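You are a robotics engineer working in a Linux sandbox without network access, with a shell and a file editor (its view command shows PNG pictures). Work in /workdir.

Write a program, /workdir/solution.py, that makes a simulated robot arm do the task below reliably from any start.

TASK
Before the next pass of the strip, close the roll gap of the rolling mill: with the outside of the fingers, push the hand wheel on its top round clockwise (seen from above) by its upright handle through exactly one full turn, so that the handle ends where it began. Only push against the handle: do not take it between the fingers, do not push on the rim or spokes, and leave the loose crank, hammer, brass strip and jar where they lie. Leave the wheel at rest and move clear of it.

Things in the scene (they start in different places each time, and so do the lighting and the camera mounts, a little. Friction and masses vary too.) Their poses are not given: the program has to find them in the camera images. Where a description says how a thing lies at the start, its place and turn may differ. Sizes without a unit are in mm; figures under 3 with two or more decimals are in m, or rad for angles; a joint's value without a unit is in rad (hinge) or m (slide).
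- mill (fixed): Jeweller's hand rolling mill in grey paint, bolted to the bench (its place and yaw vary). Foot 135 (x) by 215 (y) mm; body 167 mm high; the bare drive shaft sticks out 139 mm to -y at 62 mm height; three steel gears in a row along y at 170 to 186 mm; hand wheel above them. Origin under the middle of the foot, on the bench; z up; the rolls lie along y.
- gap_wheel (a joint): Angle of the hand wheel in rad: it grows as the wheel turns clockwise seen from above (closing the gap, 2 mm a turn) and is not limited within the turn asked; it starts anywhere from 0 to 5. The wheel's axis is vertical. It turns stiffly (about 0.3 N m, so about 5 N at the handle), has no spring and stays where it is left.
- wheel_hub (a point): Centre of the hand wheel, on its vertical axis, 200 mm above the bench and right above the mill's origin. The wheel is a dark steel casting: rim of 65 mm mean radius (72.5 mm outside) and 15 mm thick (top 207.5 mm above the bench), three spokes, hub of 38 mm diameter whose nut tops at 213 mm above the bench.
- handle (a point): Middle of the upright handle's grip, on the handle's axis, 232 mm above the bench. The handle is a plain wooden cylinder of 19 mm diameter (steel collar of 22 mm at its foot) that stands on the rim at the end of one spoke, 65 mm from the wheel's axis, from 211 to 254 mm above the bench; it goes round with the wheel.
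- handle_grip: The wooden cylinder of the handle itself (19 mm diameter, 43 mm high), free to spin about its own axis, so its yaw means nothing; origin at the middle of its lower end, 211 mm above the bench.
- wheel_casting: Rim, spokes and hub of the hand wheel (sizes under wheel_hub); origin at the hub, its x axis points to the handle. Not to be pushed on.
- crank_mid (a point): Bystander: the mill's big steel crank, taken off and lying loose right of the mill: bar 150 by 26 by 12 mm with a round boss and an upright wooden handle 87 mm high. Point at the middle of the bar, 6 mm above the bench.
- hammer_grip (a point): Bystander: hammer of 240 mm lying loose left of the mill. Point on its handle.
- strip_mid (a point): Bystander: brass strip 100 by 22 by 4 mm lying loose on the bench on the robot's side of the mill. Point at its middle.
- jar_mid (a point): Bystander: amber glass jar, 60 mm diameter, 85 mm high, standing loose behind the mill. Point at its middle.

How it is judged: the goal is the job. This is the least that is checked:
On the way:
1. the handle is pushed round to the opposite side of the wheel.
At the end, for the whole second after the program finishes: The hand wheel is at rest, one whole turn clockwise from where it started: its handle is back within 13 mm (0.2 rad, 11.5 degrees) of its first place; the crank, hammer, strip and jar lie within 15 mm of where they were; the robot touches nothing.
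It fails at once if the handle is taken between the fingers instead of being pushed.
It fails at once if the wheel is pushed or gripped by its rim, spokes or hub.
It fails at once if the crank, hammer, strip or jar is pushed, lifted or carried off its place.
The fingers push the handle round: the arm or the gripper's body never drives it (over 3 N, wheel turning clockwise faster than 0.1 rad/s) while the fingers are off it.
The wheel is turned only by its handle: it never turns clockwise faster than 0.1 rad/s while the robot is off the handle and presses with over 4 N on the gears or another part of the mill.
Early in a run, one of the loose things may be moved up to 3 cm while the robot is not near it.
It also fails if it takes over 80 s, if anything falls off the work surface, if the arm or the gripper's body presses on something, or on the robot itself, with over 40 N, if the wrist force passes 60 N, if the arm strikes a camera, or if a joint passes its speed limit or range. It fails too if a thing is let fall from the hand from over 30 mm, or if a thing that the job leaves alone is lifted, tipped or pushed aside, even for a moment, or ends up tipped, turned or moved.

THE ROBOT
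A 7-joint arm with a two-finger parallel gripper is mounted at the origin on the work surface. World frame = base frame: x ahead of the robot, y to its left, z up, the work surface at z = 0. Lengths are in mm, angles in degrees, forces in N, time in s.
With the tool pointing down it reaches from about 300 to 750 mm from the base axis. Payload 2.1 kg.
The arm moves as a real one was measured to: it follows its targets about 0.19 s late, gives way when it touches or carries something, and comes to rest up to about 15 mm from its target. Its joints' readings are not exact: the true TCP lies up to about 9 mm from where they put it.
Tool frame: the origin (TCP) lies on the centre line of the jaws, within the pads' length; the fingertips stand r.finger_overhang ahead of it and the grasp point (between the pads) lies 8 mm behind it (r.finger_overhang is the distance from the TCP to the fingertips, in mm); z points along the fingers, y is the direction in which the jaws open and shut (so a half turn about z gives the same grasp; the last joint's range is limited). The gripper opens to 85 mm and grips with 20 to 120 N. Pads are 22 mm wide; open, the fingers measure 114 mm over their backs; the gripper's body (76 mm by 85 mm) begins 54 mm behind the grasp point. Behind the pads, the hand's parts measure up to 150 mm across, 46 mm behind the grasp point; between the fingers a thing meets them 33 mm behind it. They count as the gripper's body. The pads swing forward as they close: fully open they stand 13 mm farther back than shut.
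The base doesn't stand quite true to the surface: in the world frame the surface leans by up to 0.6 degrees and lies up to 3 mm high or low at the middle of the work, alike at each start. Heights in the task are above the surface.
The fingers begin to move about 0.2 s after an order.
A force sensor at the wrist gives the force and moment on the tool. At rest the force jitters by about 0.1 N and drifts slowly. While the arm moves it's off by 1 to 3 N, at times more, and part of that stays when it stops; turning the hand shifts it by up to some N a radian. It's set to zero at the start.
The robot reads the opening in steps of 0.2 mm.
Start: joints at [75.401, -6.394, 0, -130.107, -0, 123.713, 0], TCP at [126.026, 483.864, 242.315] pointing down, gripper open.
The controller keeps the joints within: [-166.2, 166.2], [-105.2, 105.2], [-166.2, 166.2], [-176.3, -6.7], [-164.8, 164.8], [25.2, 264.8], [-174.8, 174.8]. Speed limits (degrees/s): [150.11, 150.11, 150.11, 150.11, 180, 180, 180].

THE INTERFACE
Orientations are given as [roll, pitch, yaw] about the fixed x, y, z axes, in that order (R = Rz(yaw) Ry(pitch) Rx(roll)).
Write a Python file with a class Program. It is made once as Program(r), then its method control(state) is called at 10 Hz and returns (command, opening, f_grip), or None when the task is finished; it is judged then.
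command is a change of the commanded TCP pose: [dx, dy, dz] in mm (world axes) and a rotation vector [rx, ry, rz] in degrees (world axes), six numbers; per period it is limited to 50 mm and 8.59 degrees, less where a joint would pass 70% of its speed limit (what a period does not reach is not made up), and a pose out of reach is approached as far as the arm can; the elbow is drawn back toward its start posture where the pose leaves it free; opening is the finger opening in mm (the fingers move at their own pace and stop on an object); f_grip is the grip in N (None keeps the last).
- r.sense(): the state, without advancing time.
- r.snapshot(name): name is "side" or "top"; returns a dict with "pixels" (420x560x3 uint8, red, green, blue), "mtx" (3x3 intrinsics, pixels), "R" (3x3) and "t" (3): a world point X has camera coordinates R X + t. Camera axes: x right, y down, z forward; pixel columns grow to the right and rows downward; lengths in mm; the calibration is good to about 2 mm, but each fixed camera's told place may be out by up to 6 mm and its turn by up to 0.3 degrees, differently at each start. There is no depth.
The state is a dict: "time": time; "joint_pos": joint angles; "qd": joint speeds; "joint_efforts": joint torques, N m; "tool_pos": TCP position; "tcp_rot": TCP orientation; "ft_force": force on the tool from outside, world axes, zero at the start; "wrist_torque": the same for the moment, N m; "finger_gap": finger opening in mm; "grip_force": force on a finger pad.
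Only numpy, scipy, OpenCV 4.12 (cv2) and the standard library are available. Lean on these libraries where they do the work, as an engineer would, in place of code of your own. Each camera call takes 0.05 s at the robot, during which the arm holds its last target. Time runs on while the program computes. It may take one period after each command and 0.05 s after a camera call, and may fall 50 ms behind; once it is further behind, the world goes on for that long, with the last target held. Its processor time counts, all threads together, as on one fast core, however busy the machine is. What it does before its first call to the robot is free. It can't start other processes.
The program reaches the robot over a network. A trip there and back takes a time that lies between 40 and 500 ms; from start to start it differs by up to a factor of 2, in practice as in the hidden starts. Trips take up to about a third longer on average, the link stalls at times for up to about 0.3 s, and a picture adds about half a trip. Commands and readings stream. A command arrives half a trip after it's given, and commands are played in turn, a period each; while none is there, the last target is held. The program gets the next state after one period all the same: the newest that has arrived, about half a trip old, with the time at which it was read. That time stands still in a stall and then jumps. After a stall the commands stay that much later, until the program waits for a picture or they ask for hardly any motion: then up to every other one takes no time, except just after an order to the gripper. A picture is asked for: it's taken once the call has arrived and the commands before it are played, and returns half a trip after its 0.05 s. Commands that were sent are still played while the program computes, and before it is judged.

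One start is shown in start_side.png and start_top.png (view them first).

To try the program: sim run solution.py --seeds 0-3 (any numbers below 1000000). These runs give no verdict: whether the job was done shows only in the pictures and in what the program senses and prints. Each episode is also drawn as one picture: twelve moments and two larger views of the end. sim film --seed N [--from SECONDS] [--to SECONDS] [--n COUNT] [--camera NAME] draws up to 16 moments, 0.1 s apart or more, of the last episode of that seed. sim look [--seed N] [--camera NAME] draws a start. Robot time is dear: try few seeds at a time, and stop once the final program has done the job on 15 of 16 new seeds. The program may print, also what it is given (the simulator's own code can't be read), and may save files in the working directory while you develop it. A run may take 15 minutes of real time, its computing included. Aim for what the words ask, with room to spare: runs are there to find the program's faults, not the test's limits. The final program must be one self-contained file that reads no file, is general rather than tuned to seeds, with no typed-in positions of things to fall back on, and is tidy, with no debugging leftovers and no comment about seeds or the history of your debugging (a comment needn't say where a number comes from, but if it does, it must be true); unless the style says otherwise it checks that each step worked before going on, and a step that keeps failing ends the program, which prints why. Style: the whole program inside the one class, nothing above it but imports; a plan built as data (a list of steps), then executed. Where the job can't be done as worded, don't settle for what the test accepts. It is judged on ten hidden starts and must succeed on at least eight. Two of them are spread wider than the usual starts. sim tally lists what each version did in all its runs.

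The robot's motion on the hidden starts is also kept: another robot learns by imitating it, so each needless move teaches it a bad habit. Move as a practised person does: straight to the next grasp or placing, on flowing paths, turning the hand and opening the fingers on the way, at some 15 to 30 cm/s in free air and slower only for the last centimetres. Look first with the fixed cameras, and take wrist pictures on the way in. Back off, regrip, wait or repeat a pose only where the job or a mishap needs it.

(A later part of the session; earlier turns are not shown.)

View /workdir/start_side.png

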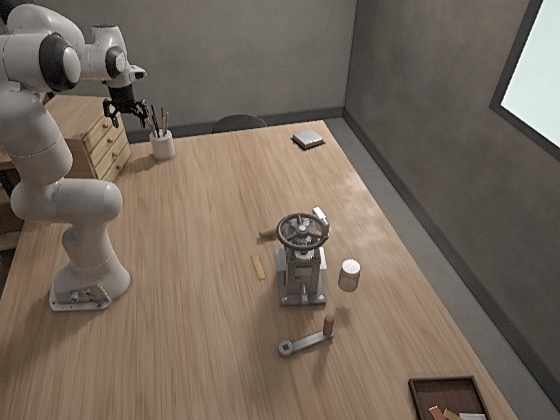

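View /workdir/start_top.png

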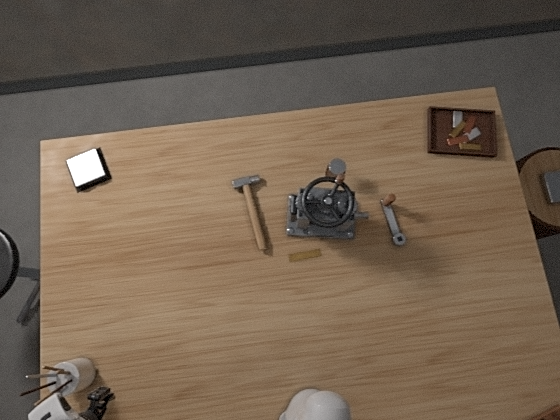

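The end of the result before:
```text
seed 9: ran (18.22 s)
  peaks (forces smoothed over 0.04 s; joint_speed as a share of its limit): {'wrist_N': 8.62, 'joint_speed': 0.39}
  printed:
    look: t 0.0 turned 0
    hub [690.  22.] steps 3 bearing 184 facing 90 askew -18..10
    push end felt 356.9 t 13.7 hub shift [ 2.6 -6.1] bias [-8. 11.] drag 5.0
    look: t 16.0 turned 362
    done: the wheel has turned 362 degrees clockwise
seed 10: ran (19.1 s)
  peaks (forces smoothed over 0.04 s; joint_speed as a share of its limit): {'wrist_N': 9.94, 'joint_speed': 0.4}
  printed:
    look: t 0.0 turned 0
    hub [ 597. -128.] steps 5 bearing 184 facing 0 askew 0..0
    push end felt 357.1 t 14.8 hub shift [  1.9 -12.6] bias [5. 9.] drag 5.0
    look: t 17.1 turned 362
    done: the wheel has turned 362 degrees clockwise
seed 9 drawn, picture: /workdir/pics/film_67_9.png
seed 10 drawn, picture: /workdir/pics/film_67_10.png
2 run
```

```bash
cd /workdir && cat solution.py hook.py | sed "s/TAG/rec2/g" > dev.py
cat >> dev.py <<'E'
_B2 = Program
class Program(_B2):
    _n=0
    def _look(s):
        super()._look()
        print('look: t %.1f turned %.0f'%(s.state['time'], np.degrees(s.turned)))
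    def _push_target(s, angle, slant, load):
        t=super()._push_target(angle, slant, load)
        if s._n==1:
            a0 = 120 if s.hub[1]>-50 else -60
            t[:2]+=np.interp(np.degrees(angle),[a0,a0+30],[0,35])*s._unit(s.first_bearing-angle)
        return t
    def _plan(s):
        s._n+=1
        return super()._plan()
E
sim run dev.py --seeds 9-10
```

```text
seed 9: ran (37.35 s)
  peaks (forces smoothed over 0.04 s; joint_speed as a share of its limit): {'wrist_N': 10.03, 'joint_speed': 0.46}
  printed:
    look: t 0.0 turned 0
    hub [706.  23.] steps 3 bearing 184 facing 90 askew -18..10
    push home failed: the fingers have passed the handle
    push end felt 132.2 t 8.9 hub shift [ 2.  -6.2] bias [-5.  9.] drag 4.9
    look: t 11.1 turned 125
    hub [705.  25.] steps 3 bearing 184 facing 90 askew 0..10
    push home failed: the fingers have passed the handle
    push end felt 128.4 t 17.3 hub shift [ 2.  -6.2] bias [-6.  9.] drag 4.6
    look: t 19.4 turned 126
    hub [705.  25.] steps 3 bearing 184 facing 90 askew 0..10
    push home failed: the fingers have passed the handle
    push end felt 129.5 t 25.3 hub shift [ 1.9 -6.4] bias [-6. 10.] drag 3.8
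    look: t 27.4 turned 127
    hub [705.  25.] steps 3 bearing 184 facing 90 askew 0..10
    push home failed: the fingers have passed the handle
    push end felt 133.1 t 33.7 hub shift [ 2.  -6.2] bias [-7. 10.] drag 3.0
    giving up: too many failed steps
seed 10: ran (25.07 s)
  peaks (forces smoothed over 0.04 s; joint_speed as a share of its limit): {'wrist_N': 5.51, 'joint_speed': 0.4}
  printed:
    look: t 0.0 turned 0
    hub [ 613. -127.] steps 5 bearing 184 facing 0 askew 0..0
    push half way failed: the fingers have passed the handle
    push end felt 0.0 t 6.4 hub shift [ 1.1 -8.6] bias [ 2. 13.] drag 5.0
    look: t 8.4 turned 0
    hub [ 613. -127.] steps 5 bearing 184 facing 0 askew 0..0
    push end felt 357.2 t 20.9 hub shift [  1.7 -13.3] bias [ 5. 12.] drag 5.0
    look: t 23.1 turned 362
    done: the wheel has turned 362 degrees clockwise
seed 9 drawn, picture: /workdir/pics/film_69_9.png
seed 10 drawn, picture: /workdir/pics/film_69_10.png
2 run
```

```bash
cd /workdir && ls runs/rec2; cat an.py; python3 an.py runs/rec2/7*.pkl | sed -n 1,200p
```

```bash
cd /workdir && sim film --seed 9 --from 13.5 --to 17.5 --n 16 --camera top
```

```text
611_-123.pkl
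710_32.pkl
import pickle,numpy as np,cv2,sys,glob
from solution import Program as P
from scipy import optimize
from scipy.spatial.transform import Rotation as Ro
np.set_printoptions(precision=1,suppress=True,linewidth=200)
def table(f):
    log,pics,hs=pickle.load(open(f,'rb')); rows=[]
    def rd(l):
        st=l['st'];R=Ro.from_euler('xyz',st['tcp_rot'],degrees=True).as_matrix(); y=np.radians(st['tcp_rot'][2]-75.4); B=np.array([1-np.cos(y),np.sin(y)]); M=1000*R.T@st['wrist_torque']
        return R,(np.array([-M[1],M[0]])-65*B[::-1])/255,M[2],B
    fr=[rd(l) for l in log]; fr=[x for x in fr if np.linalg.norm(x[1])<.7]; X=np.array([x[3] for x in fr]); C=np.linalg.inv(X.T@X+.3*np.eye(2)); b=C@X.T@[x[2] for x in fr]
    L=[l for l in log if l['ph']=='push']; c=L[-1]['hub']; b=L[-1]['bias']
    for l in L:
        st=l['st'];R,push,Mz,B=rd(l);F=np.linalg.norm(push);al=push/F;ac=np.array([-al[1],al[0]]);w=R[:2,:2]@push
        off=(Mz-b@B)/max(F,1)-P.LEAN_ERROR@P._arm_axes(c)@R[:2,:2]@ac+.7*push[1]*ac[1]
        br=l['first_bearing']-l['turned']-l['home']; et=P._unit(br-np.pi/2)
        X=st['tool_pos'][:2]+2.2*w; gam=np.arctan2(*(R[:2,:2].T@et)[::-1]); n=np.arctan2(push[1],push[0])
        rows.append([st['time'],np.degrees(l['turned']),np.degrees(l['angle']),F,np.degrees(P._wrap(gam-l['facing'])),np.degrees(P._wrap(n-l['facing'])),off,np.linalg.norm(X-c)-66,np.linalg.norm(l['target'][:2]-c)-66,st['tool_pos'][2],l['off_centre'],st['joint_pos'][6],*(l['hub']-c),l['cornered'],st['ft_force'][2]])
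    return np.array(rows),log
if __name__=='__main__':
  if sys.argv[1].endswith('pkl'):
    print('t turned angle F gam n off e ecmd z offc j7 dc dc cornered Fz');print(np.array2string(table(sys.argv[1])[0],threshold=99999))
  else:
    T=[]
    for f in sorted(glob.glob(sys.argv[1]+'/*.pkl')):
        r,log=table(f); im=np.full((300,640,3),255,'u1'); t=np.arange(len(r))*5+10
        for g in range(-15,16,5): cv2.line(im,(0,150-g*10),(640,150-g*10),(225,225,225) if g else (150,150,150))
        on=r[:,3]>2
        for v,col in((r[:,3],(0,0,0)),(r[:,4]/9,(200,200,0)),(r[:,5]/9*on,(255,0,0)),(r[:,6]*on,(0,160,0)),(r[:,7],(0,0,255)),(r[:,8],(180,180,255)),(r[:,14]*4-14,(200,0,200))):
            cv2.polylines(im,[np.c_[t,150-v*10].astype('i4')],False,col,1,cv2.LINE_AA)
        cv2.putText(im,f+' face %.0f..%.0f'%(np.degrees([l for l in log if l['ph']=='push'][0]['facing']),np.degrees(log[-1]['facing'])),(5,15),0,.5,(0,0,0)); T.append(im)
    while len(T)%3: T.append(T[0]*0)
    cv2.imwrite('m.png',np.vstack([np.hstack(T[i:i+3]) for i in range(0,len(T),3)]))
t turned angle F gam n off e ecmd z offc j7 dc dc cornered Fz
[[   4.4    0.   -22.2    0.3  -23.7 -108.1   -0.7    7.9    2.7  263.3    0.  -167.9    1.2   -1.9    0.    -0.8]
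 [   4.5    0.   -19.4    0.3  -22.6 -110.7    2.2    5.1    2.9  252.8    0.  -168.8    1.2   -1.9    0.    -0.1]
 [   4.6    0.   -16.6    0.2  -22.  -120.2    2.     3.6    2.9  246.6    0.  -169.2    1.2   -1.9    0.    -0.3]
 [   4.7    0.   -13.8    0.2  -21.5  -97.8   -6.7    2.4    2.9  241.3    0.  -169.4    1.2   -1.9    0.    -0.3]
 [   4.8    0.   -11.     0.2  -21.1 -101.6   -3.4    1.4    2.7  236.9    0.  -169.4    1.2   -1.9    0.    -0.3]
 [   4.9    0.    -8.2    0.3  -20.7  -99.7  -11.5    0.6    2.3  235.     0.  -169.4    1.2   -1.9    0.    -0.2]
 [   5.     0.    -5.4    0.2  -20.3 -104.    -1.4    0.1    1.9  234.6    0.  -169.4    1.2   -1.9    0.    -0.5]
 [   5.1    0.    -2.6    2.   -19.9  -50.1    7.9    0.3    1.4  234.8    0.  -169.4    1.2   -1.9    0.    -0.6]
 [   5.2    0.     0.7    3.1  -23.5  -41.5    3.1    0.3    5.3  234.8   -5.6 -169.4    0.1   -2.     0.5   -1. ]
 [   5.3   -0.2    2.8    4.   -23.4  -36.4    1.3    0.2    7.5  234.8   -8.8 -169.4   -0.8   -2.1    0.8   -1.2]
 [   5.4    0.4    4.3    5.   -22.5  -30.1    3.    -0.2    7.1  234.8   -9.4 -169.4   -0.5   -2.1    0.9   -1.1]
 [   5.5    0.9    6.3    4.9  -21.6  -25.7    1.5   -0.4    6.2  234.8   -9.6 -169.4   -0.5   -2.1    0.8   -0.3]
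 [   5.6    2.1    8.8    4.7  -20.1  -19.5   -0.7   -0.3    4.9  234.8   -9.6 -169.4   -0.7   -2.1    0.6   -0.1]
 [   5.7    3.    11.8    4.7  -19.    -7.9   -2.5    0.7    3.4  234.8   -8.3 -169.4   -1.    -2.1    0.3   -0.2]
 [   5.8    3.    15.4    4.8  -18.8   -7.2    0.5    3.3    1.7  234.7   -6.2 -169.4   -1.1   -2.1    0.1   -1.1]
 [   5.9    3.5   19.6    5.   -18.2   -5.9    1.8    4.6    0.7  234.7   -4.2 -169.3   -1.3   -2.1    0.1   -0.6]
 [   6.     5.7   24.3    5.1  -16.1   -4.2    0.4    4.4    0.5  234.7   -3.2 -169.2   -1.7   -1.8    0.    -0.7]
 [   6.1    8.7   29.5    5.2  -12.8   -0.9    0.7    3.3   -0.3  234.6   -2.  -169.    -1.7   -1.8    0.    -0.5]
 [   6.2   13.8   35.     5.    -8.3   -1.6   -0.7    3.1    0.2  234.5   -2.  -168.7   -2.1   -0.8    0.     0.4]
 [   6.3   16.6   40.5    5.    -4.2   -0.8    4.4    2.8   -1.8  234.5    0.2 -167.9   -1.5   -2.5    0.     0.5]
 [   6.4   22.4   46.     4.8   -0.4   -3.1    4.2    3.    -2.6  234.4    1.2 -164.7   -1.4   -3.3    0.    -0.2]
 [   6.5   26.5   51.5    4.8    0.8   -4.3    6.     3.    -3.9  234.5    2.3 -160.4   -1.3   -4.4    0.    -0.6]
 [   6.6   31.4   56.9    5.    -1.2   -6.7    3.3    3.6   -3.3  234.6    1.6 -153.9   -1.4   -3.4    0.    -1.5]
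 [   6.7   34.4   62.4    4.9   -2.3   -5.5    5.1    3.7   -3.6  234.7    2.1 -149.2   -1.4   -3.6    0.    -1.7]
 [   6.8   38.2   67.9    5.1   -4.1    0.9    2.3    2.2   -3.7  234.7    2.3 -143.    -1.3   -3.8    0.    -1.6]
 [   6.9   42.7   73.4    5.1   -5.2    1.7    0.9    0.7   -3.5  234.7    2.1 -136.7   -1.3   -4.     0.    -1.3]
 [   7.    47.4   78.9    5.2   -5.8    1.8   -2.    -1.2   -2.4  234.7    0.8 -131.4   -1.3   -3.7    0.    -1.8]
 [   7.1   53.6   84.4    5.1   -5.7    1.7   -5.1   -2.8   -0.6  234.8   -1.2 -125.5   -1.3   -2.9    0.    -1.9]
 [   7.2   59.9   89.9    5.1   -5.5    1.8   -5.1   -4.     0.5  234.8   -2.3 -119.2   -1.3   -2.6    0.    -2.1]
 [   7.3   65.1   95.4    5.1   -5.4    1.8   -5.6   -4.7    1.4  234.8   -3.2 -113.8   -1.2   -2.3    0.    -0.9]
 [   7.4   71.2  100.9    5.1   -5.3    0.7   -5.    -4.9    1.9  234.9   -3.7 -107.6   -1.2   -2.2    0.    -1.2]
 [   7.5   76.3  106.4    5.    -4.9   -4.9   -2.5   -3.7    2.1  234.9   -3.9 -102.8   -1.2   -2.2    0.    -2.7]
 [   7.6   82.9  111.9    5.    -4.4   -4.6   -2.6   -3.3    2.5  234.9   -4.1  -96.6   -1.1   -1.9    0.    -1.4]
 [   7.7   88.9  117.4    5.    -4.    -4.5   -1.7   -2.5    2.6  234.9   -3.8  -91.    -1.    -1.7    0.    -1.1]
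 [   7.8   95.   122.9    4.9   -3.8   -5.    -2.    -1.6    6.6  234.9   -4.   -85.4   -0.8   -1.3    0.    -2.7]
 [   7.9  101.2  128.4    5.    -3.7   -4.6    0.1   -0.9   12.9  234.9   -3.2  -79.5   -0.8   -1.1    0.    -2.1]
 [   8.   106.6  133.9    4.9   -3.6   -4.4   -1.    -0.5   19.7  234.9   -3.1  -74.5   -0.6   -0.7    0.    -2.2]
 [   8.1  112.   139.4    4.9   -3.5   -4.5    2.6   -0.2   25.6  234.9   -1.7  -69.2   -0.6   -0.8    0.    -2. ]
 [   8.2  117.9  144.9    5.    -3.4   -7.1    1.1    1.2   32.6  234.9   -1.9  -63.8   -0.4   -0.5    0.    -3.2]
 [   8.3  123.6  150.4    4.9   -3.8   -7.7    4.7    4.5   38.5  234.8   -0.8  -57.8   -0.3   -0.3    0.    -3.5]
 [   8.4  128.7  155.9    4.6   -4.1   -1.6    5.1    8.    38.6  234.8    1.1  -52.7    0.1    0.1    0.    -4.7]
 [   8.5  128.7  161.4    0.9   -9.6   18.8    8.6   16.1   38.8  235.     1.1  -47.1    0.1    0.1    0.    -0.1]
 [   8.6  130.6  164.7    2.2  -13.7   71.5    0.6   14.9   36.5  235.1    8.8  -41.2    0.1    0.1    0.5    3.3]
 [   8.7  132.2  166.8    5.2  -17.3   81.4    0.4    7.1   35.   225.6   13.5  -36.3    0.     0.     0.8    6.3]
 [   8.8  132.2  169.5    0.3  -22.3 -158.7    1.9   19.6   34.7  214.6   13.5  -31.3    0.     0.     0.4   -3. ]
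 [  13.6  125.   102.8    0.1   15.7 -128.4   -7.5    6.9    1.2  261.3    0.   -67.8   -0.     0.     0.    -1.1]
 [  13.7  125.   105.6    0.1   19.4 -124.8   -9.9    8.1    1.4  250.5    0.   -71.4   -0.     0.     0.    -0.5]
 [  13.8  125.   108.4    0.2   22.  -104.1   -6.2    8.3    1.6  243.6    0.   -74.    -0.     0.     0.    -0.7]
 [  13.9  125.   111.2    0.3   23.9 -126.7  -17.4    8.     1.9  238.5    0.   -75.9    0.     0.     0.    -0.1]
 [  14.   125.   114.     0.3   24.4 -109.7    1.7    7.6    2.   235.3    0.   -76.4    0.     0.     0.    -0.2]
 [  14.1  125.   116.8    0.2   23.9 -108.1   -6.7    7.1    2.2  234.4    0.   -75.9    0.     0.     0.     0.3]
 [  14.2  125.   119.6    0.2   22.2 -105.2    7.7    6.5    2.4  235.     0.   -74.1    0.     0.     0.    -0.1]
 [  14.3  125.   122.4    0.2   19.6  -98.     9.5    5.4    2.5  235.9    0.   -71.6    0.     0.     0.    -0.3]
 [  14.4  125.   125.2    0.2   17.   -82.5   12.3    3.8    2.7  236.2    0.   -69.1    0.     0.     0.    -0.5]
 [  14.5  125.   128.     0.2   13.8  -98.2   -0.7    1.2    2.8  235.9    0.   -66.1    0.     0.     0.    -0.8]
 [  14.6  125.   130.8    0.2   11.3  -92.8   -5.8   -0.8    3.   235.5    0.   -63.7    0.     0.     0.     0.2]
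 [  14.7  125.   133.6    0.3    8.5  -94.     4.2   -2.9    3.1  235.     0.   -61.1    0.     0.     0.     0.1]
 [  14.8  125.   136.4    0.2    5.5  -87.    -0.    -4.9    3.3  234.6    0.   -58.2    0.     0.     0.     0.3]
 [  14.9  125.   139.2    0.2    3.   -72.9    7.7   -6.2    3.5  234.5    0.   -55.8    0.     0.     0.     0.7]
 [  15.   125.   142.     0.2    0.4  -81.9    1.6   -7.2    3.6  234.5    0.   -53.4    0.     0.     0.    -0.2]
 [  15.1  125.   145.3    3.1   -2.6  -30.8    1.    -7.4    5.9  234.6   -4.8  -50.3   -0.     0.     0.5    2.2]
 [  15.2  124.9  147.4    3.7   -5.4  -42.5    3.6   -6.9    7.5  234.8   -8.3  -47.7   -0.     0.     0.8    1.2]
 [  15.3  127.4  148.9    2.9   -5.3  -55.6    8.5   -8.2    8.6  234.9  -10.5  -45.6   -0.    -0.     0.9   -0.6]
 [  15.4  126.   150.2    5.7   -9.7  -39.5   -2.2   -9.5    9.4  234.9  -12.7  -42.8   -0.1   -0.     0.9    2.2]
 [  15.5  126.1  151.4    6.1  -12.5  -50.2   -1.1   -8.3   10.3  235.   -15.   -40.1   -0.1   -0.     1.     1.2]
 [  15.6  127.5  152.4    6.9  -14.   -61.9    3.    -6.1   10.9  235.2  -16.4  -37.4   -0.1   -0.1    1.     1.8]
 [  15.7  126.9  153.5    7.1  -17.1  -77.1    3.7   -4.6   11.5  235.3  -18.1  -35.    -0.1   -0.1    1.     0.7]
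 [  15.8  126.6  154.5    7.   -18.9  -86.7    2.8   -4.7   11.9  235.3  -19.   -33.6   -0.    -0.     1.     1.3]
 [  15.9  127.3  155.5    7.7  -20.   -87.7   -0.5   -4.7   12.1  235.4  -19.6  -32.    -0.1   -0.     1.     1.1]
 [  16.   126.3  156.5    8.4  -22.2  -87.7   -3.8   -3.9   12.4  235.4  -20.   -30.9    0.     0.     1.     1.5]
 [  16.1  126.8  157.5    9.   -22.9  -87.9   -4.5   -3.1   12.5  235.5  -20.2  -29.8    0.     0.1    1.     1.3]
 [  16.2  126.4  158.5    9.5  -24.2  -88.    -5.9   -2.5   12.7  235.5  -20.3  -28.8    0.1    0.1    1.     1.2]
 [  16.3  126.3  159.5    9.9  -25.3  -89.    -6.9   -2.    12.8  235.6  -20.4  -27.9    0.1    0.2    1.     1.6]
 [  16.4  127.1  160.5   10.1  -25.3  -92.6   -6.2   -1.5   12.8  235.6  -20.4  -27.2    0.1    0.2    1.     1.4]
 [  16.5  126.3  161.5    7.9  -27.4 -110.8   -5.2   -5.8   12.6  235.6  -19.8  -26.1    0.1    0.2    1.     0.4]
 [  16.6  126.3  162.5    5.6  -28.5 -133.6   -1.2  -10.8   12.   235.6  -18.   -25.1    0.1    0.1    1.    -0.4]
 [  16.7  127.   163.5    8.8  -28.5  -99.2  -13.1   -3.    11.6  235.7  -17.   -24.4    0.1    0.1    1.     0.2]
 [  16.8  126.8  164.5    8.8  -29.8 -107.7  -12.8   -3.    11.2  235.6  -16.   -23.4    0.     0.1    1.     1.1]
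 [  16.9  127.3  165.5    6.8  -30.4 -121.   -10.4   -7.6   10.8  235.6  -14.9  -22.5    0.     0.     1.     0.2]
 [  17.   128.2  166.5    5.3  -30.6 -138.8   -5.6  -11.2   10.3  235.6  -13.6  -21.4   -0.     0.     1.    -0.3]
 [  17.1  128.1  167.5    4.1  -31.5 -151.9   -2.2  -13.5    9.7  235.6  -12.   -20.6   -0.    -0.     1.    -0.4]
 [  17.2  128.4  168.5    2.7  -32.4 -164.7    1.7  -14.8    9.2  235.6  -10.4  -19.5   -0.    -0.     1.    -0.1]
 [  21.9  126.   103.8    0.2   12.9 -127.1   -4.3    3.9    1.3  271.9    0.   -63.6   -0.    -0.     0.    -0.4]
 [  22.   126.   106.6    0.1   17.7 -142.1   -4.4    6.2    1.5  256.2    0.   -68.1   -0.    -0.     0.     1.3]
 [  22.1  126.   109.4    0.1   20.7 -121.2  -12.1    7.1    1.7  247.6    0.   -71.    -0.    -0.     0.    -0.6]
 [  22.2  126.   112.2    0.2   23.3 -127.5   -2.5    7.4    1.9  240.8    0.   -73.6   -0.    -0.     0.     0.3]
 [  22.3  126.   115.     0.2   24.5 -124.2    3.6    7.     2.1  236.6    0.   -74.8   -0.    -0.     0.    -0.6]
 [  22.4  126.   117.8    0.2   24.4 -105.6   -4.6    6.5    2.3  234.6    0.   -74.7   -0.    -0.     0.    -0.2]
 [  22.5  126.   120.6    0.2   23.1 -103.6   -1.9    6.     2.4  234.6    0.   -73.4   -0.    -0.     0.     0.1]
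 [  22.6  126.   123.4    0.1   20.7  -95.4    2.6    4.7    2.6  235.6    0.   -71.1   -0.    -0.     0.    -0.3]
 [  22.7  126.   126.2    0.1   18.4  -90.8   -3.9    3.     2.7  236.1    0.   -68.9   -0.    -0.     0.    -1.1]
 [  22.8  126.   129.     0.2   15.5  -88.4    7.6    0.3    2.9  236.1    0.   -66.1   -0.    -0.     0.    -0.1]
 [  22.9  126.   131.8    0.2   13.9  -88.6    5.8   -1.1    3.   235.9    0.   -64.7   -0.    -0.     0.     0.5]
 [  23.   126.   134.6    0.2   10.   -84.2    3.    -4.3    3.2  235.2    0.   -61.    -0.    -0.     0.    -0.1]
 [  23.1  126.   137.4    0.2    7.4  -83.9    1.    -5.5    3.4  234.8    0.   -58.6   -0.    -0.     0.     0.8]
 [  23.2  126.   140.2    0.2    4.4  -77.1    6.7   -6.2    3.6  234.5    0.   -55.7   -0.    -0.     0.    -0.4]
 [  23.3  126.   143.     0.2    2.8  -70.8   11.5   -6.7    3.7  234.5    0.   -54.2   -0.    -0.     0.     0.1]
 [  23.4  126.   145.8    0.2   -1.   -77.4    4.3   -7.9    3.9  234.6    0.   -50.8   -0.    -0.     0.    -0.5]
 [  23.5  126.   149.1    2.8   -3.4  -36.2    2.5   -7.6    6.3  234.7   -5.   -48.4   -0.    -0.     0.5    0.6]
 [  23.6  125.7  151.2    3.3   -6.5  -49.8    4.9   -7.3    8.   234.9   -8.8  -45.8   -0.    -0.     0.8    1.3]
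 [  23.7  126.4  152.7    3.1   -8.9  -56.2    2.    -9.3    9.4  234.9  -12.4  -43.1   -0.    -0.     0.9    0.6]
 [  23.8  126.   154.     5.2  -12.1  -44.4   -3.9   -9.8   10.4  235.   -14.9  -40.6   -0.    -0.     0.9    0.1]
 [  23.9  127.1  155.2    5.8  -14.   -61.7    0.5   -8.3   11.2  235.1  -16.9  -37.8   -0.    -0.     1.     0.4]
 [  24.   128.4  156.2    5.5  -15.7  -83.9    3.7   -8.    11.7  235.2  -18.3  -35.    -0.    -0.     1.     0.7]
 [  24.1  127.1  157.3    6.3  -19.3  -85.3   -2.    -7.8   12.1  235.3  -19.2  -32.9   -0.    -0.     1.     1.5]
 [  24.2  128.1  158.3    7.1  -19.9  -86.7   -3.3   -7.    12.3  235.3  -19.7  -31.4   -0.    -0.     1.     1.4]
 [  24.3  127.4  159.3    8.2  -22.7  -88.1   -6.7   -5.5   12.5  235.4  -20.   -29.4   -0.    -0.     1.     1.6]
 [  24.4  128.2  160.3    8.4  -23.4  -96.9   -5.6   -4.9   12.5  235.5  -20.2  -28.    -0.    -0.     1.     0.9]
 [  24.5  128.5  161.3    6.4  -24.3 -114.5   -2.9   -9.    12.4  235.5  -19.9  -27.    -0.    -0.     1.    -0. ]
 [  24.6  125.9  162.3    9.9  -28.2  -97.   -15.4   -0.2   11.8  235.5  -17.9  -25.9   -0.    -0.1    1.     3.6]
 [  24.7  128.1  163.3    8.9  -26.8  -98.5  -13.    -2.6   11.5  235.5  -17.2  -25.    -0.    -0.1    1.     2.8]
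 [  24.8  126.3  164.3    8.6  -29.7 -104.1  -14.3   -3.5   11.1  235.6  -16.1  -23.9   -0.1   -0.1    1.     0.8]
 [  24.9  128.1  165.3    8.   -28.7 -113.2  -11.5   -4.8   10.9  235.6  -15.4  -23.2   -0.1   -0.1    1.     0.3]
 [  25.   127.4  166.3    6.1  -30.6 -131.1   -9.2   -9.3   10.3  235.6  -13.7  -22.1   -0.1   -0.2    1.     0.3]
 [  25.1  129.8  167.3    4.6  -29.2 -146.2   -2.7  -12.4   10.1  235.6  -12.8  -21.2   -0.1   -0.2    1.     0.2]
 [  25.2  129.5  168.3    3.3  -30.7 -162.1    1.3  -14.     9.5  235.6  -11.3  -20.    -0.1   -0.2    1.     0.1]
 [  29.9  127.   104.8    0.1   16.6 -154.     0.3    6.5    1.4  260.1    0.   -66.    -0.1   -0.2    0.     0. ]
 [  30.   127.   107.6    0.1   19.8 -122.7  -10.2    7.5    1.7  250.4    0.   -69.1   -0.1   -0.2    0.    -0.4]
 [  30.1  127.   110.4    0.1   22.6 -127.5   -0.2    7.5    1.9  242.7    0.   -71.9   -0.1   -0.2    0.    -0.3]
 [  30.2  127.   113.2    0.2   24.3 -130.7    1.5    7.2    2.1  238.1    0.   -73.6   -0.1   -0.2    0.     0.5]
 [  30.3  127.   116.     0.2   24.6 -107.6    1.2    6.9    2.2  235.5    0.   -73.9   -0.1   -0.2    0.    -0.4]
 [  30.4  127.   118.8    0.2   23.4  -88.4    2.1    6.2    2.4  234.7    0.   -72.7   -0.1   -0.2    0.     0.2]
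 [  30.5  127.   121.6    0.1   21.9  -94.     1.7    5.6    2.5  235.2    0.   -71.3   -0.1   -0.2    0.    -0.3]
 [  30.6  127.   124.4    0.2   19.1  -97.2    4.2    3.9    2.7  236.     0.   -68.5   -0.1   -0.2    0.    -0.2]
 [  30.7  127.   127.2    0.2   16.4  -88.9    2.2    1.6    2.8  236.1    0.   -66.    -0.1   -0.2    0.     0. ]
 [  30.8  127.   130.     0.2   13.9  -79.5   -2.    -0.9    3.   235.9    0.   -63.6   -0.1   -0.2    0.     0.6]
 [  30.9  127.   132.8    0.2   11.1  -95.5   -2.7   -3.1    3.1  235.4    0.   -61.    -0.1   -0.2    0.     0.1]
 [  31.   127.   135.6    0.2    7.9  -81.3   -5.2   -5.     3.3  234.9    0.   -58.    -0.1   -0.2    0.    -0.5]
 [  31.1  127.   138.4    0.2    6.3  -83.8   -0.6   -5.5    3.5  234.7    0.   -56.5   -0.1   -0.2    0.     0.6]
 [  31.2  127.   141.2    0.2    2.5  -74.4    5.4   -6.5    3.7  234.5    0.   -53.    -0.1   -0.2    0.     0.2]
 [  31.3  127.   144.     0.2   -0.5  -75.8    4.3   -7.4    3.9  234.5    0.   -50.2   -0.1   -0.2    0.     0.3]
 [  31.4  127.   147.3    3.7   -4.6  -35.     1.4   -6.8    6.3  234.6   -5.2  -47.6   -0.1   -0.2    0.5    2.2]
 [  31.5  125.5  149.4    2.8   -9.   -47.1    1.5   -7.7    8.   234.9   -9.2  -45.    -0.1   -0.2    0.8    0.1]
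 [  31.6  129.3  150.9    2.4   -7.5  -60.     7.8   -8.6    9.1  235.   -11.5  -42.9   -0.1   -0.2    0.9   -0.8]
 [  31.7  128.4  152.2    5.1  -11.4  -40.6   -3.    -9.8   10.   235.   -13.7  -40.2   -0.1   -0.2    0.9    0.1]
 [  31.8  128.7  153.4    5.9  -14.   -49.8   -0.9   -8.2   10.6  235.1  -15.4  -37.4   -0.1   -0.2    1.     1. ]
 [  31.9  130.3  154.4    6.5  -15.2  -58.1    2.4   -6.7   11.1  235.2  -16.5  -34.7   -0.1   -0.2    1.     1. ]
 [  32.   130.2  155.5    7.   -17.6  -64.1    1.    -5.3   11.6  235.3  -17.9  -32.4   -0.1   -0.2    1.     1.5]
 [  32.1  132.1  156.5    7.8  -17.3  -71.5    3.6   -3.5   12.   235.3  -18.7  -30.9   -0.1   -0.2    1.     1.3]
 [  32.2  133.2  157.5    7.4  -17.8  -86.5    5.6   -3.2   12.2  235.4  -19.4  -29.6   -0.1   -0.2    1.     1. ]
 [  32.3  132.9  158.5    7.8  -19.2  -87.4    1.6   -3.8   12.4  235.4  -19.9  -28.6   -0.1   -0.1    1.     1.1]
 [  32.4  131.5  159.5    8.4  -21.9  -87.8   -3.2   -3.6   12.6  235.5  -20.1  -27.5   -0.    -0.1    1.     1.4]
 [  32.5  132.   160.5    8.9  -22.3  -87.9   -3.9   -3.    12.8  235.5  -20.3  -26.7   -0.    -0.     1.     1.3]
 [  32.6  131.9  161.5    9.4  -23.5  -88.1   -5.2   -2.4   12.9  235.6  -20.4  -25.6    0.     0.     1.     1.5]
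 [  32.7  130.8  162.5    9.8  -25.6  -88.5   -7.5   -2.    13.1  235.6  -20.4  -24.7    0.1    0.1    1.     1.4]
 [  32.8  132.5  163.5   10.   -25.   -92.8   -5.9   -1.6   13.1  235.6  -20.5  -23.7    0.1    0.1    1.     1.1]
 [  32.9  132.   164.5    9.7  -26.3 -101.3   -6.1   -1.9   13.   235.7  -20.3  -23.     0.1    0.1    1.     0.9]
 [  33.   133.3  165.5    5.5  -26.3 -128.5    0.2  -10.9   12.7  235.6  -19.4  -21.9    0.1    0.1    1.    -0.1]
 [  33.1  130.9  166.5   10.3  -29.6  -96.7  -15.6    0.2   12.1  235.6  -17.7  -21.1    0.1    0.1    1.     3.4]
 [  33.2  131.5  167.5    9.   -29.9 -106.3  -13.5   -2.4   11.6  235.7  -16.4  -20.2    0.1    0.1    1.     0.5]
 [  33.3  132.3  168.5    7.3  -30.1 -118.9  -10.9   -6.6   11.2  235.7  -15.2  -19.3    0.     0.     1.     0.5]
 [  33.4  132.2  169.5    5.3  -31.4 -135.8   -7.7  -11.1   10.5  235.6  -13.5  -18.3    0.     0.     1.    -0.1]
 [  33.5  134.4  170.5    4.   -30.  -148.7   -1.6  -13.6   10.3  235.6  -12.7  -17.5    0.     0.     1.    -0.1]
 [  33.6  133.1  171.5    3.2  -32.4 -162.8    0.2  -14.2    9.6  235.6  -10.7  -16.4    0.     0.     1.    -0.8]]
```

```text
picture: /workdir/pics/part_3_9.png
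```

View /workdir/pics/part_3_9.png

```bash
cd /workdir && ls runs; cat > t20.py <<'E'
import pickle,numpy as np,glob,sys
from an import *
log,pics,hs=pickle.load(open('runs/rec2/710_32.pkl','rb'))
for l in log:
    st=l['st']
    if 12<st['time']<16.2: print('%.1f'%st['time'],l['target'],st['tool_pos'],st['joint_pos'],st['qd'][:6], st['ft_force'])
print()
rows=[]
for f in sorted(glob.glob('runs/[de]/*.pkl')+glob.glob('runs/rec/*.pkl')):
    try: r,log=table(f)
    except Exception as e: print(f,e); continue
    i=np.argmax(r[:,3]>2); hub=log[-1]['hub']
    rows.append((np.degrees(P._wrap(log[-1]['first_bearing']-P._bearing(hub))),np.linalg.norm(hub),r[i,2],r[i,4],r[i+2,5],r[i+2,6],r[i-1,7],r[i-1,8],r[i+1:i+15,14].max(),f))
print('bearing reach angle gam n off e ecmd cornered')
for x in sorted(rows): print(np.array(x[:-1]),x[-1])
E
python3 t20.py
```

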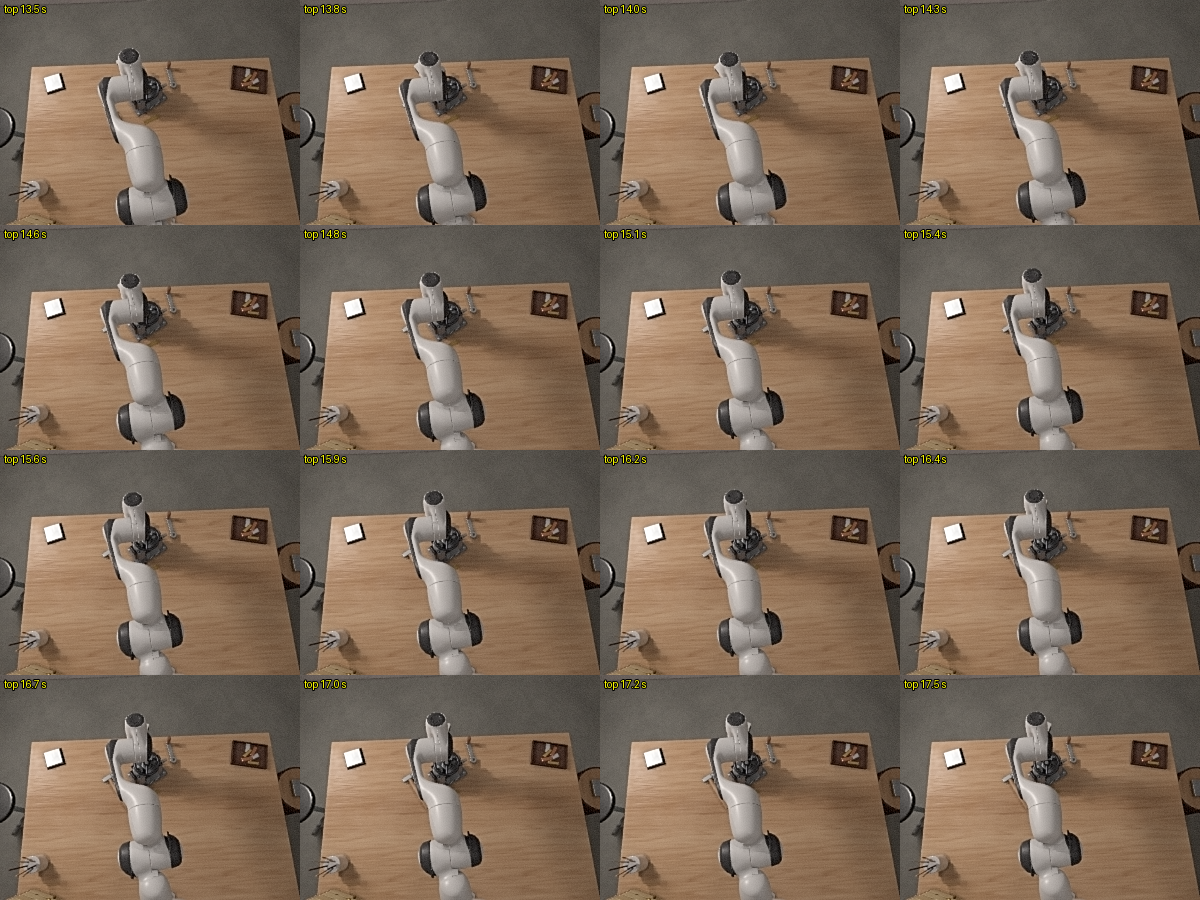

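```text
a
b
c
d
e
rec
rec2
12.1 [644.2 209.2 340.1] [617.6 235.4 330.2] [ 22.9  19.1  -2.7 -83.7   1.4 102.5   3.5] [ 0.   0.   0.3 -0.1 -0.2  0.1] [-0.4 -0.5 -0.2]
12.1 [649.5 194.8 340.8] [617.6 235.4 330.2] [ 22.9  19.1  -2.7 -83.7   1.4 102.5   3.5] [-0.1  0.1 -0.2 -0.  -0.5 -0. ] [-0.3 -0.3 -0.4]
12.3 [656.1 177.1 341.7] [618.  234.5 330.3] [ 22.9  19.1  -2.7 -83.7   1.2 102.5   3.1] [-0.6 -0.2  0.  -0.1 -1.6  0.1] [-0.6 -0.2  0.2]
12.4 [663.8 156.2 342.4] [618.9 232.  330.4] [ 22.7  19.1  -2.7 -83.7   1.1 102.5   1.5] [-3.7 -0.3 -0.2  0.  -0.7  0.2] [-0.6  0.7 -0.1]
12.5 [672.3 133.2 342.2] [620.7 227.2 330.6] [ 22.3  19.1  -2.7 -83.7   1.1 102.5  -0.7] [-6.9 -0.4 -0.1  0.1 -0.2  0. ] [-1.6  1.1 -0.6]
12.6 [680.2 112.2 339.1] [624.9 215.3 331. ] [ 21.2  19.1  -2.7 -83.7   1.1 102.5  -5.4] [-11.9  -0.3  -0.    0.    0.2  -0.2] [-0.2  0.8 -0.8]
12.7 [686.4  96.5 328. ] [629.9 200.2 331.2] [ 19.8  19.   -2.7 -83.7   1.1 102.5 -10.7] [-15.4  -0.2  -0.1   0.    0.    0.1] [-0.2  0.5 -0.5]
12.8 [689.5  90.8 310.8] [634.1 186.4 331.3] [ 18.6  19.   -2.7 -83.7   1.1 102.5 -15.4] [-18.   -0.   -0.2  -0.   -0.    0. ] [ 0.6 -1.5 -1.9]
12.9 [691.3  89.4 294.4] [641.6 159.4 331.4] [ 16.1  19.   -2.7 -83.6   1.1 102.5 -24.1] [-20.9   0.   -0.    0.8   0.1   0.1] [-0.9 -0.4  0.3]
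13.0 [692.9  89.2 280. ] [647.9 133.5 332.2] [ 13.8  19.   -2.7 -83.6   1.1 102.5 -32.3] [-21.4   0.3  -0.    1.1  -0.1   0.1] [0.3 0.  0.9]
13.1 [694.7  89.4 267.7] [653.1 110.6 331.2] [ 11.8  19.2  -2.7 -83.5   1.1 102.7 -39.9] [-18.9   3.1   0.    0.1   0.1   4. ] [-1.  -1.5  0.7]
13.2 [696.6  89.8 257.6] [658.7  94.2 325.9] [ 10.3  19.7  -2.7 -83.5   1.1 103.3 -46.5] [-14.    8.2   1.2  -1.3  -0.1  10.6] [-2.  -3.2  2.2]
13.3 [698.9  90.3 249.6] [664.4  84.8 313.3] [  9.1  20.7  -2.4 -84.    1.1 104.8 -52.9] [-9.3 10.8  5.  -7.2 -0.2 17.3] [ 0.1 -2.3  1.9]
13.4 [701.6  91.  244.1] [668.4  83.7 294. ] [  8.4  21.9  -1.7 -84.9   1.1 106.8 -58.8] [-4.8 11.5  6.7 -9.7  0.1 18.8] [-1.3 -0.7 -0.1]
13.5 [705.   91.8 242. ] [670.4  86.4 277.5] [  8.1  22.9  -1.1 -85.8   1.1 108.4 -63.2] [-3.1 10.5  6.4 -8.5  0.1 16.7] [-0.6  0.1 -1.5]
13.6 [708.2  92.  242. ] [672.   89.9 261.3] [  7.8  23.9  -0.5 -86.6   1.1 110.  -67.8] [-2.9  8.3  5.1 -5.8  0.  12.9] [ 0.4  0.7 -1.1]
13.7 [711.5  92.  242. ] [673.4  91.8 250.5] [  7.5  24.7  -0.1 -87.    1.1 111.1 -71.4] [-3.   6.7  3.9 -3.  -0.1  9.2] [ 0.1 -0.4 -0.5]
13.8 [714.8  91.8 242. ] [674.9  92.6 243.6] [  7.2  25.2   0.2 -87.1   1.1 111.8 -74. ] [-2.4  5.8  2.9 -0.1 -0.3  5.6] [ 0.1  0.2 -0.7]
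13.9 [718.1  91.5 242. ] [676.4  92.7 238.5] [  7.   25.7   0.4 -87.1   1.  112.3 -75.9] [-1.5  3.9  1.4 -0.1  0.   3.9] [ 0.2 -0.7 -0.1]
14.0 [721.4  90.9 242. ] [677.3  92.6 235.3] [  7.   26.1   0.5 -87.1   1.  112.5 -76.4] [-0.2  2.6  0.   1.2  0.   1.2] [-0.3 -0.2 -0.2]
14.1 [724.6  90.2 242. ] [678.5  92.7 234.4] [  7.   26.3   0.5 -86.8   1.  112.6 -75.9] [-0.   2.9 -0.1  4.3  0.   0. ] [-0.7  0.3  0.3]
14.2 [727.7  89.3 242. ] [681.3  93.1 235. ] [  7.   26.6   0.5 -86.3   1.  112.6 -74.1] [ 0.1  4.   0.   6.7 -0.1  0.2] [-0.5 -0.1 -0.1]
14.3 [730.8  88.2 242. ] [685.2  93.3 235.9] [  7.   27.1   0.5 -85.5   1.  112.6 -71.6] [ 0.   4.9 -0.7  7.9 -0.1  0.1] [-0.8 -0.1 -0.3]
14.4 [733.9  87.1 242. ] [689.3  92.7 236.2] [  7.   27.7   0.4 -84.7   1.  112.6 -69.1] [-0.1  5.7 -1.3  8.2 -0.1 -0.1] [ 0.4 -0.1 -0.5]
14.5 [736.9  85.7 242. ] [694.3  91.  235.9] [  7.   28.4   0.2 -83.7   1.  112.6 -66.1] [ 0.   6.3 -2.   8.7 -0.  -0.1] [ 0.5  0.1 -0.8]
14.6 [739.9  84.2 242. ] [698.2  89.3 235.5] [  7.   28.9  -0.  -82.9   1.  112.6 -63.7] [-0.   6.6 -2.2  8.9 -0.  -0. ] [ 0.4 -0.7  0.2]
14.7 [742.7  82.6 242. ] [702.6  87.4 235. ] [  7.   29.6  -0.3 -82.    1.  112.6 -61.1] [ 0.7  6.2 -2.8  8.9  0.   0.1] [ 0.2 -0.8  0.1]
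14.8 [745.4  81.  242. ] [707.   85.6 234.6] [  7.1  30.3  -0.6 -81.    1.  112.5 -58.2] [ 1.2  6.3 -3.2  9.1  0.  -1.9] [ 0.1 -0.9  0.3]
14.9 [748.   79.2 242. ] [710.1  84.2 234.5] [  7.3  30.8  -0.9 -80.1   1.  112.2 -55.8] [ 1.3  6.2 -3.1  9.6 -0.  -2.9] [-0.  -0.2  0.7]
15.0 [750.6  77.3 242. ] [712.9  82.7 234.5] [  7.4  31.4  -1.2 -79.2   1.1 111.9 -53.4] [ 1.5  6.1 -3.2  9.7  0.4 -3.4] [ 0.6  0.5 -0.2]
15.1 [752.7  78.5 242. ] [715.4  81.2 234.6] [  7.5  32.1  -1.5 -78.1   1.2 111.3 -50.3] [ 1.1  4.3 -2.7  8.9  2.  -9.7] [-3.1  0.3  2.2]
15.2 [754.6  78.9 242. ] [715.7  80.  234.8] [  7.6  32.5  -1.8 -77.3   1.4 110.6 -47.7] [ 1.   4.1 -3.4  7.6  1.1 -6.4] [-4.1 -0.5  1.2]
15.3 [756.  79. 242.] [716.6  78.1 234.9] [  7.7  32.8  -2.1 -76.7   1.4 110.1 -45.6] [ 0.6  4.7 -3.7  7.7  1.  -3.6] [-2.5 -0.9 -0.6]
15.4 [757.7  78.6 242. ] [718.8  75.3 234.9] [  7.7  33.4  -2.5 -75.8   1.6 109.6 -42.8] [-0.1  4.3 -2.4  8.5  3.2 -8.2] [-5.8 -0.3  2.2]
15.5 [759.3  78.2 242. ] [718.8  74.4 235. ] [  7.8  33.8  -2.7 -75.1   1.8 108.9 -40.1] [ 1.2  3.8 -2.4  7.3  1.1 -7. ] [-6.6 -0.7  1.2]
15.6 [760.6  77.6 242. ] [719.   73.6 235.2] [  7.9  34.1  -2.9 -74.4   1.9 108.2 -37.4] [ 1.4  3.7 -2.7  7.  -0.1 -6.1] [-6.8 -1.7  1.8]
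15.7 [762.  77. 242.] [719.9  72.  235.3] [  8.   34.5  -3.2 -73.7   1.9 107.7 -35. ] [ 0.3  3.7 -2.5  6.1 -0.3 -3.3] [-6.5 -3.2  0.7]
15.8 [763.3  76.3 242. ] [721.7  69.8 235.3] [  8.   34.9  -3.5 -73.1   1.9 107.5 -33.6] [-0.   4.2 -3.   6.7 -0.1 -1.3] [-5.8 -4.4  1.3]
15.9 [764.3  75.4 242. ] [724.   66.9 235.4] [  8.   35.4  -3.7 -72.3   1.9 107.2 -32. ] [-0.1  4.  -1.7  6.8  0.1 -3.7] [-6.4 -5.1  1.1]
16.0 [765.4  74.5 242. ] [725.   65.5 235.4] [  8.   35.7  -3.9 -71.7   1.9 106.8 -30.9] [ 0.3  3.4 -1.3  6.   0.  -4. ] [-7.3 -4.7  1.5]
16.1 [766.3  73.6 242. ] [725.5  64.8 235.5] [  8.   36.   -4.  -71.2   1.9 106.4 -29.8] [ 0.1  2.9 -0.9  5.1  0.  -4.1] [-7.9 -4.5  1.3]

bearing reach angle gam n off e ecmd cornered
[-178.8  640.7   -4.6  -22.8  -16.9   -0.8    3.7    2.6    0.4] runs/e/620_-146.pkl
[-178.   705.7    0.8  -22.5   -0.3    1.5   15.6   17.8    1. ] runs/rec/710_32.pkl
[-178.   705.5   -1.9  -24.   -39.1    4.     0.2    1.9    1. ] runs/e/710_32.pkl
[-169.2  494.6    1.   -27.1  -12.     2.5    8.8    5.8    0. ] runs/e/486_-55.pkl
[-164.   627.4    6.3    9.2    9.6   10.9   11.1   15.7    0.9] runs/rec/611_-123.pkl
[-163.9  627.4    6.6    7.7   -3.9   -1.2   -5.1   -0.7    0. ] runs/e/611_-123.pkl
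[-118.7  649.4   17.8    3.8  -28.4   -2.1   -6.5   -4.6    1. ] runs/e/634_145.pkl
[-118.4  506.1    9.4    3.7   -2.    -4.5   -6.5   -6.6    0. ] runs/e/448_233.pkl
[-112.8  605.1   17.8    5.3   -2.4    1.1    4.     4.7    0. ] runs/e/602_11.pkl
[-108.7  487.2    9.4    3.4   -3.2    1.2    2.4    2.3    0. ] runs/d/467_121.pkl
[-70.2 514.5  15.    3.6   4.1  -5.1  -5.7  -4.3   0. ] runs/e/503_26.pkl
[-57.3 531.3   3.8   9.1   4.2  -5.5  -4.2  -5.7   0. ] runs/d/519_64.pkl
[-52.1 667.   23.4   2.6   4.8  -5.   -1.4  -2.4   0. ] runs/e/631_227.pkl
[-43.4 666.9   9.4   7.4   5.1  -6.1  -0.1  -3.4   0. ] runs/d/638_184.pkl
[-37.3 549.4   9.4   5.8   4.3  -7.3  -4.7  -7.3   0. ] runs/e/521_-135.pkl
[-12.  637.6   3.8   3.3  -0.8   3.7   2.3   4.9   0. ] runs/d/634_-62.pkl
[ 51.  667.7  17.8   6.8  -4.    6.2   3.8   5.9   0. ] runs/e/664_-13.pkl
[ 56.6 641.2  15.    4.3  -3.4   2.4   1.3   5.6   0. ] runs/d/636_-33.pkl
[103.6 446.7  17.8 -14.9 -24.5  -3.1   1.   -3.5   1. ] runs/d/438_69.pkl
[134.3 621.9   3.8   5.1   2.8  -1.2   3.4  -4.7   0. ] runs/d/613_-115.pkl
[157.4 673.1   1.    1.    0.5  -1.4   2.7  -2.7   0. ] runs/e/650_167.pkl
[164.5 608.6  11.6   3.2  26.9  -1.5  14.    4.4   0.8] runs/d/601_1.pkl
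[172.7 509.8   3.8  -8.6  -2.9   0.5   4.5  -1.7   0. ] runs/d/512_36.pkl
```

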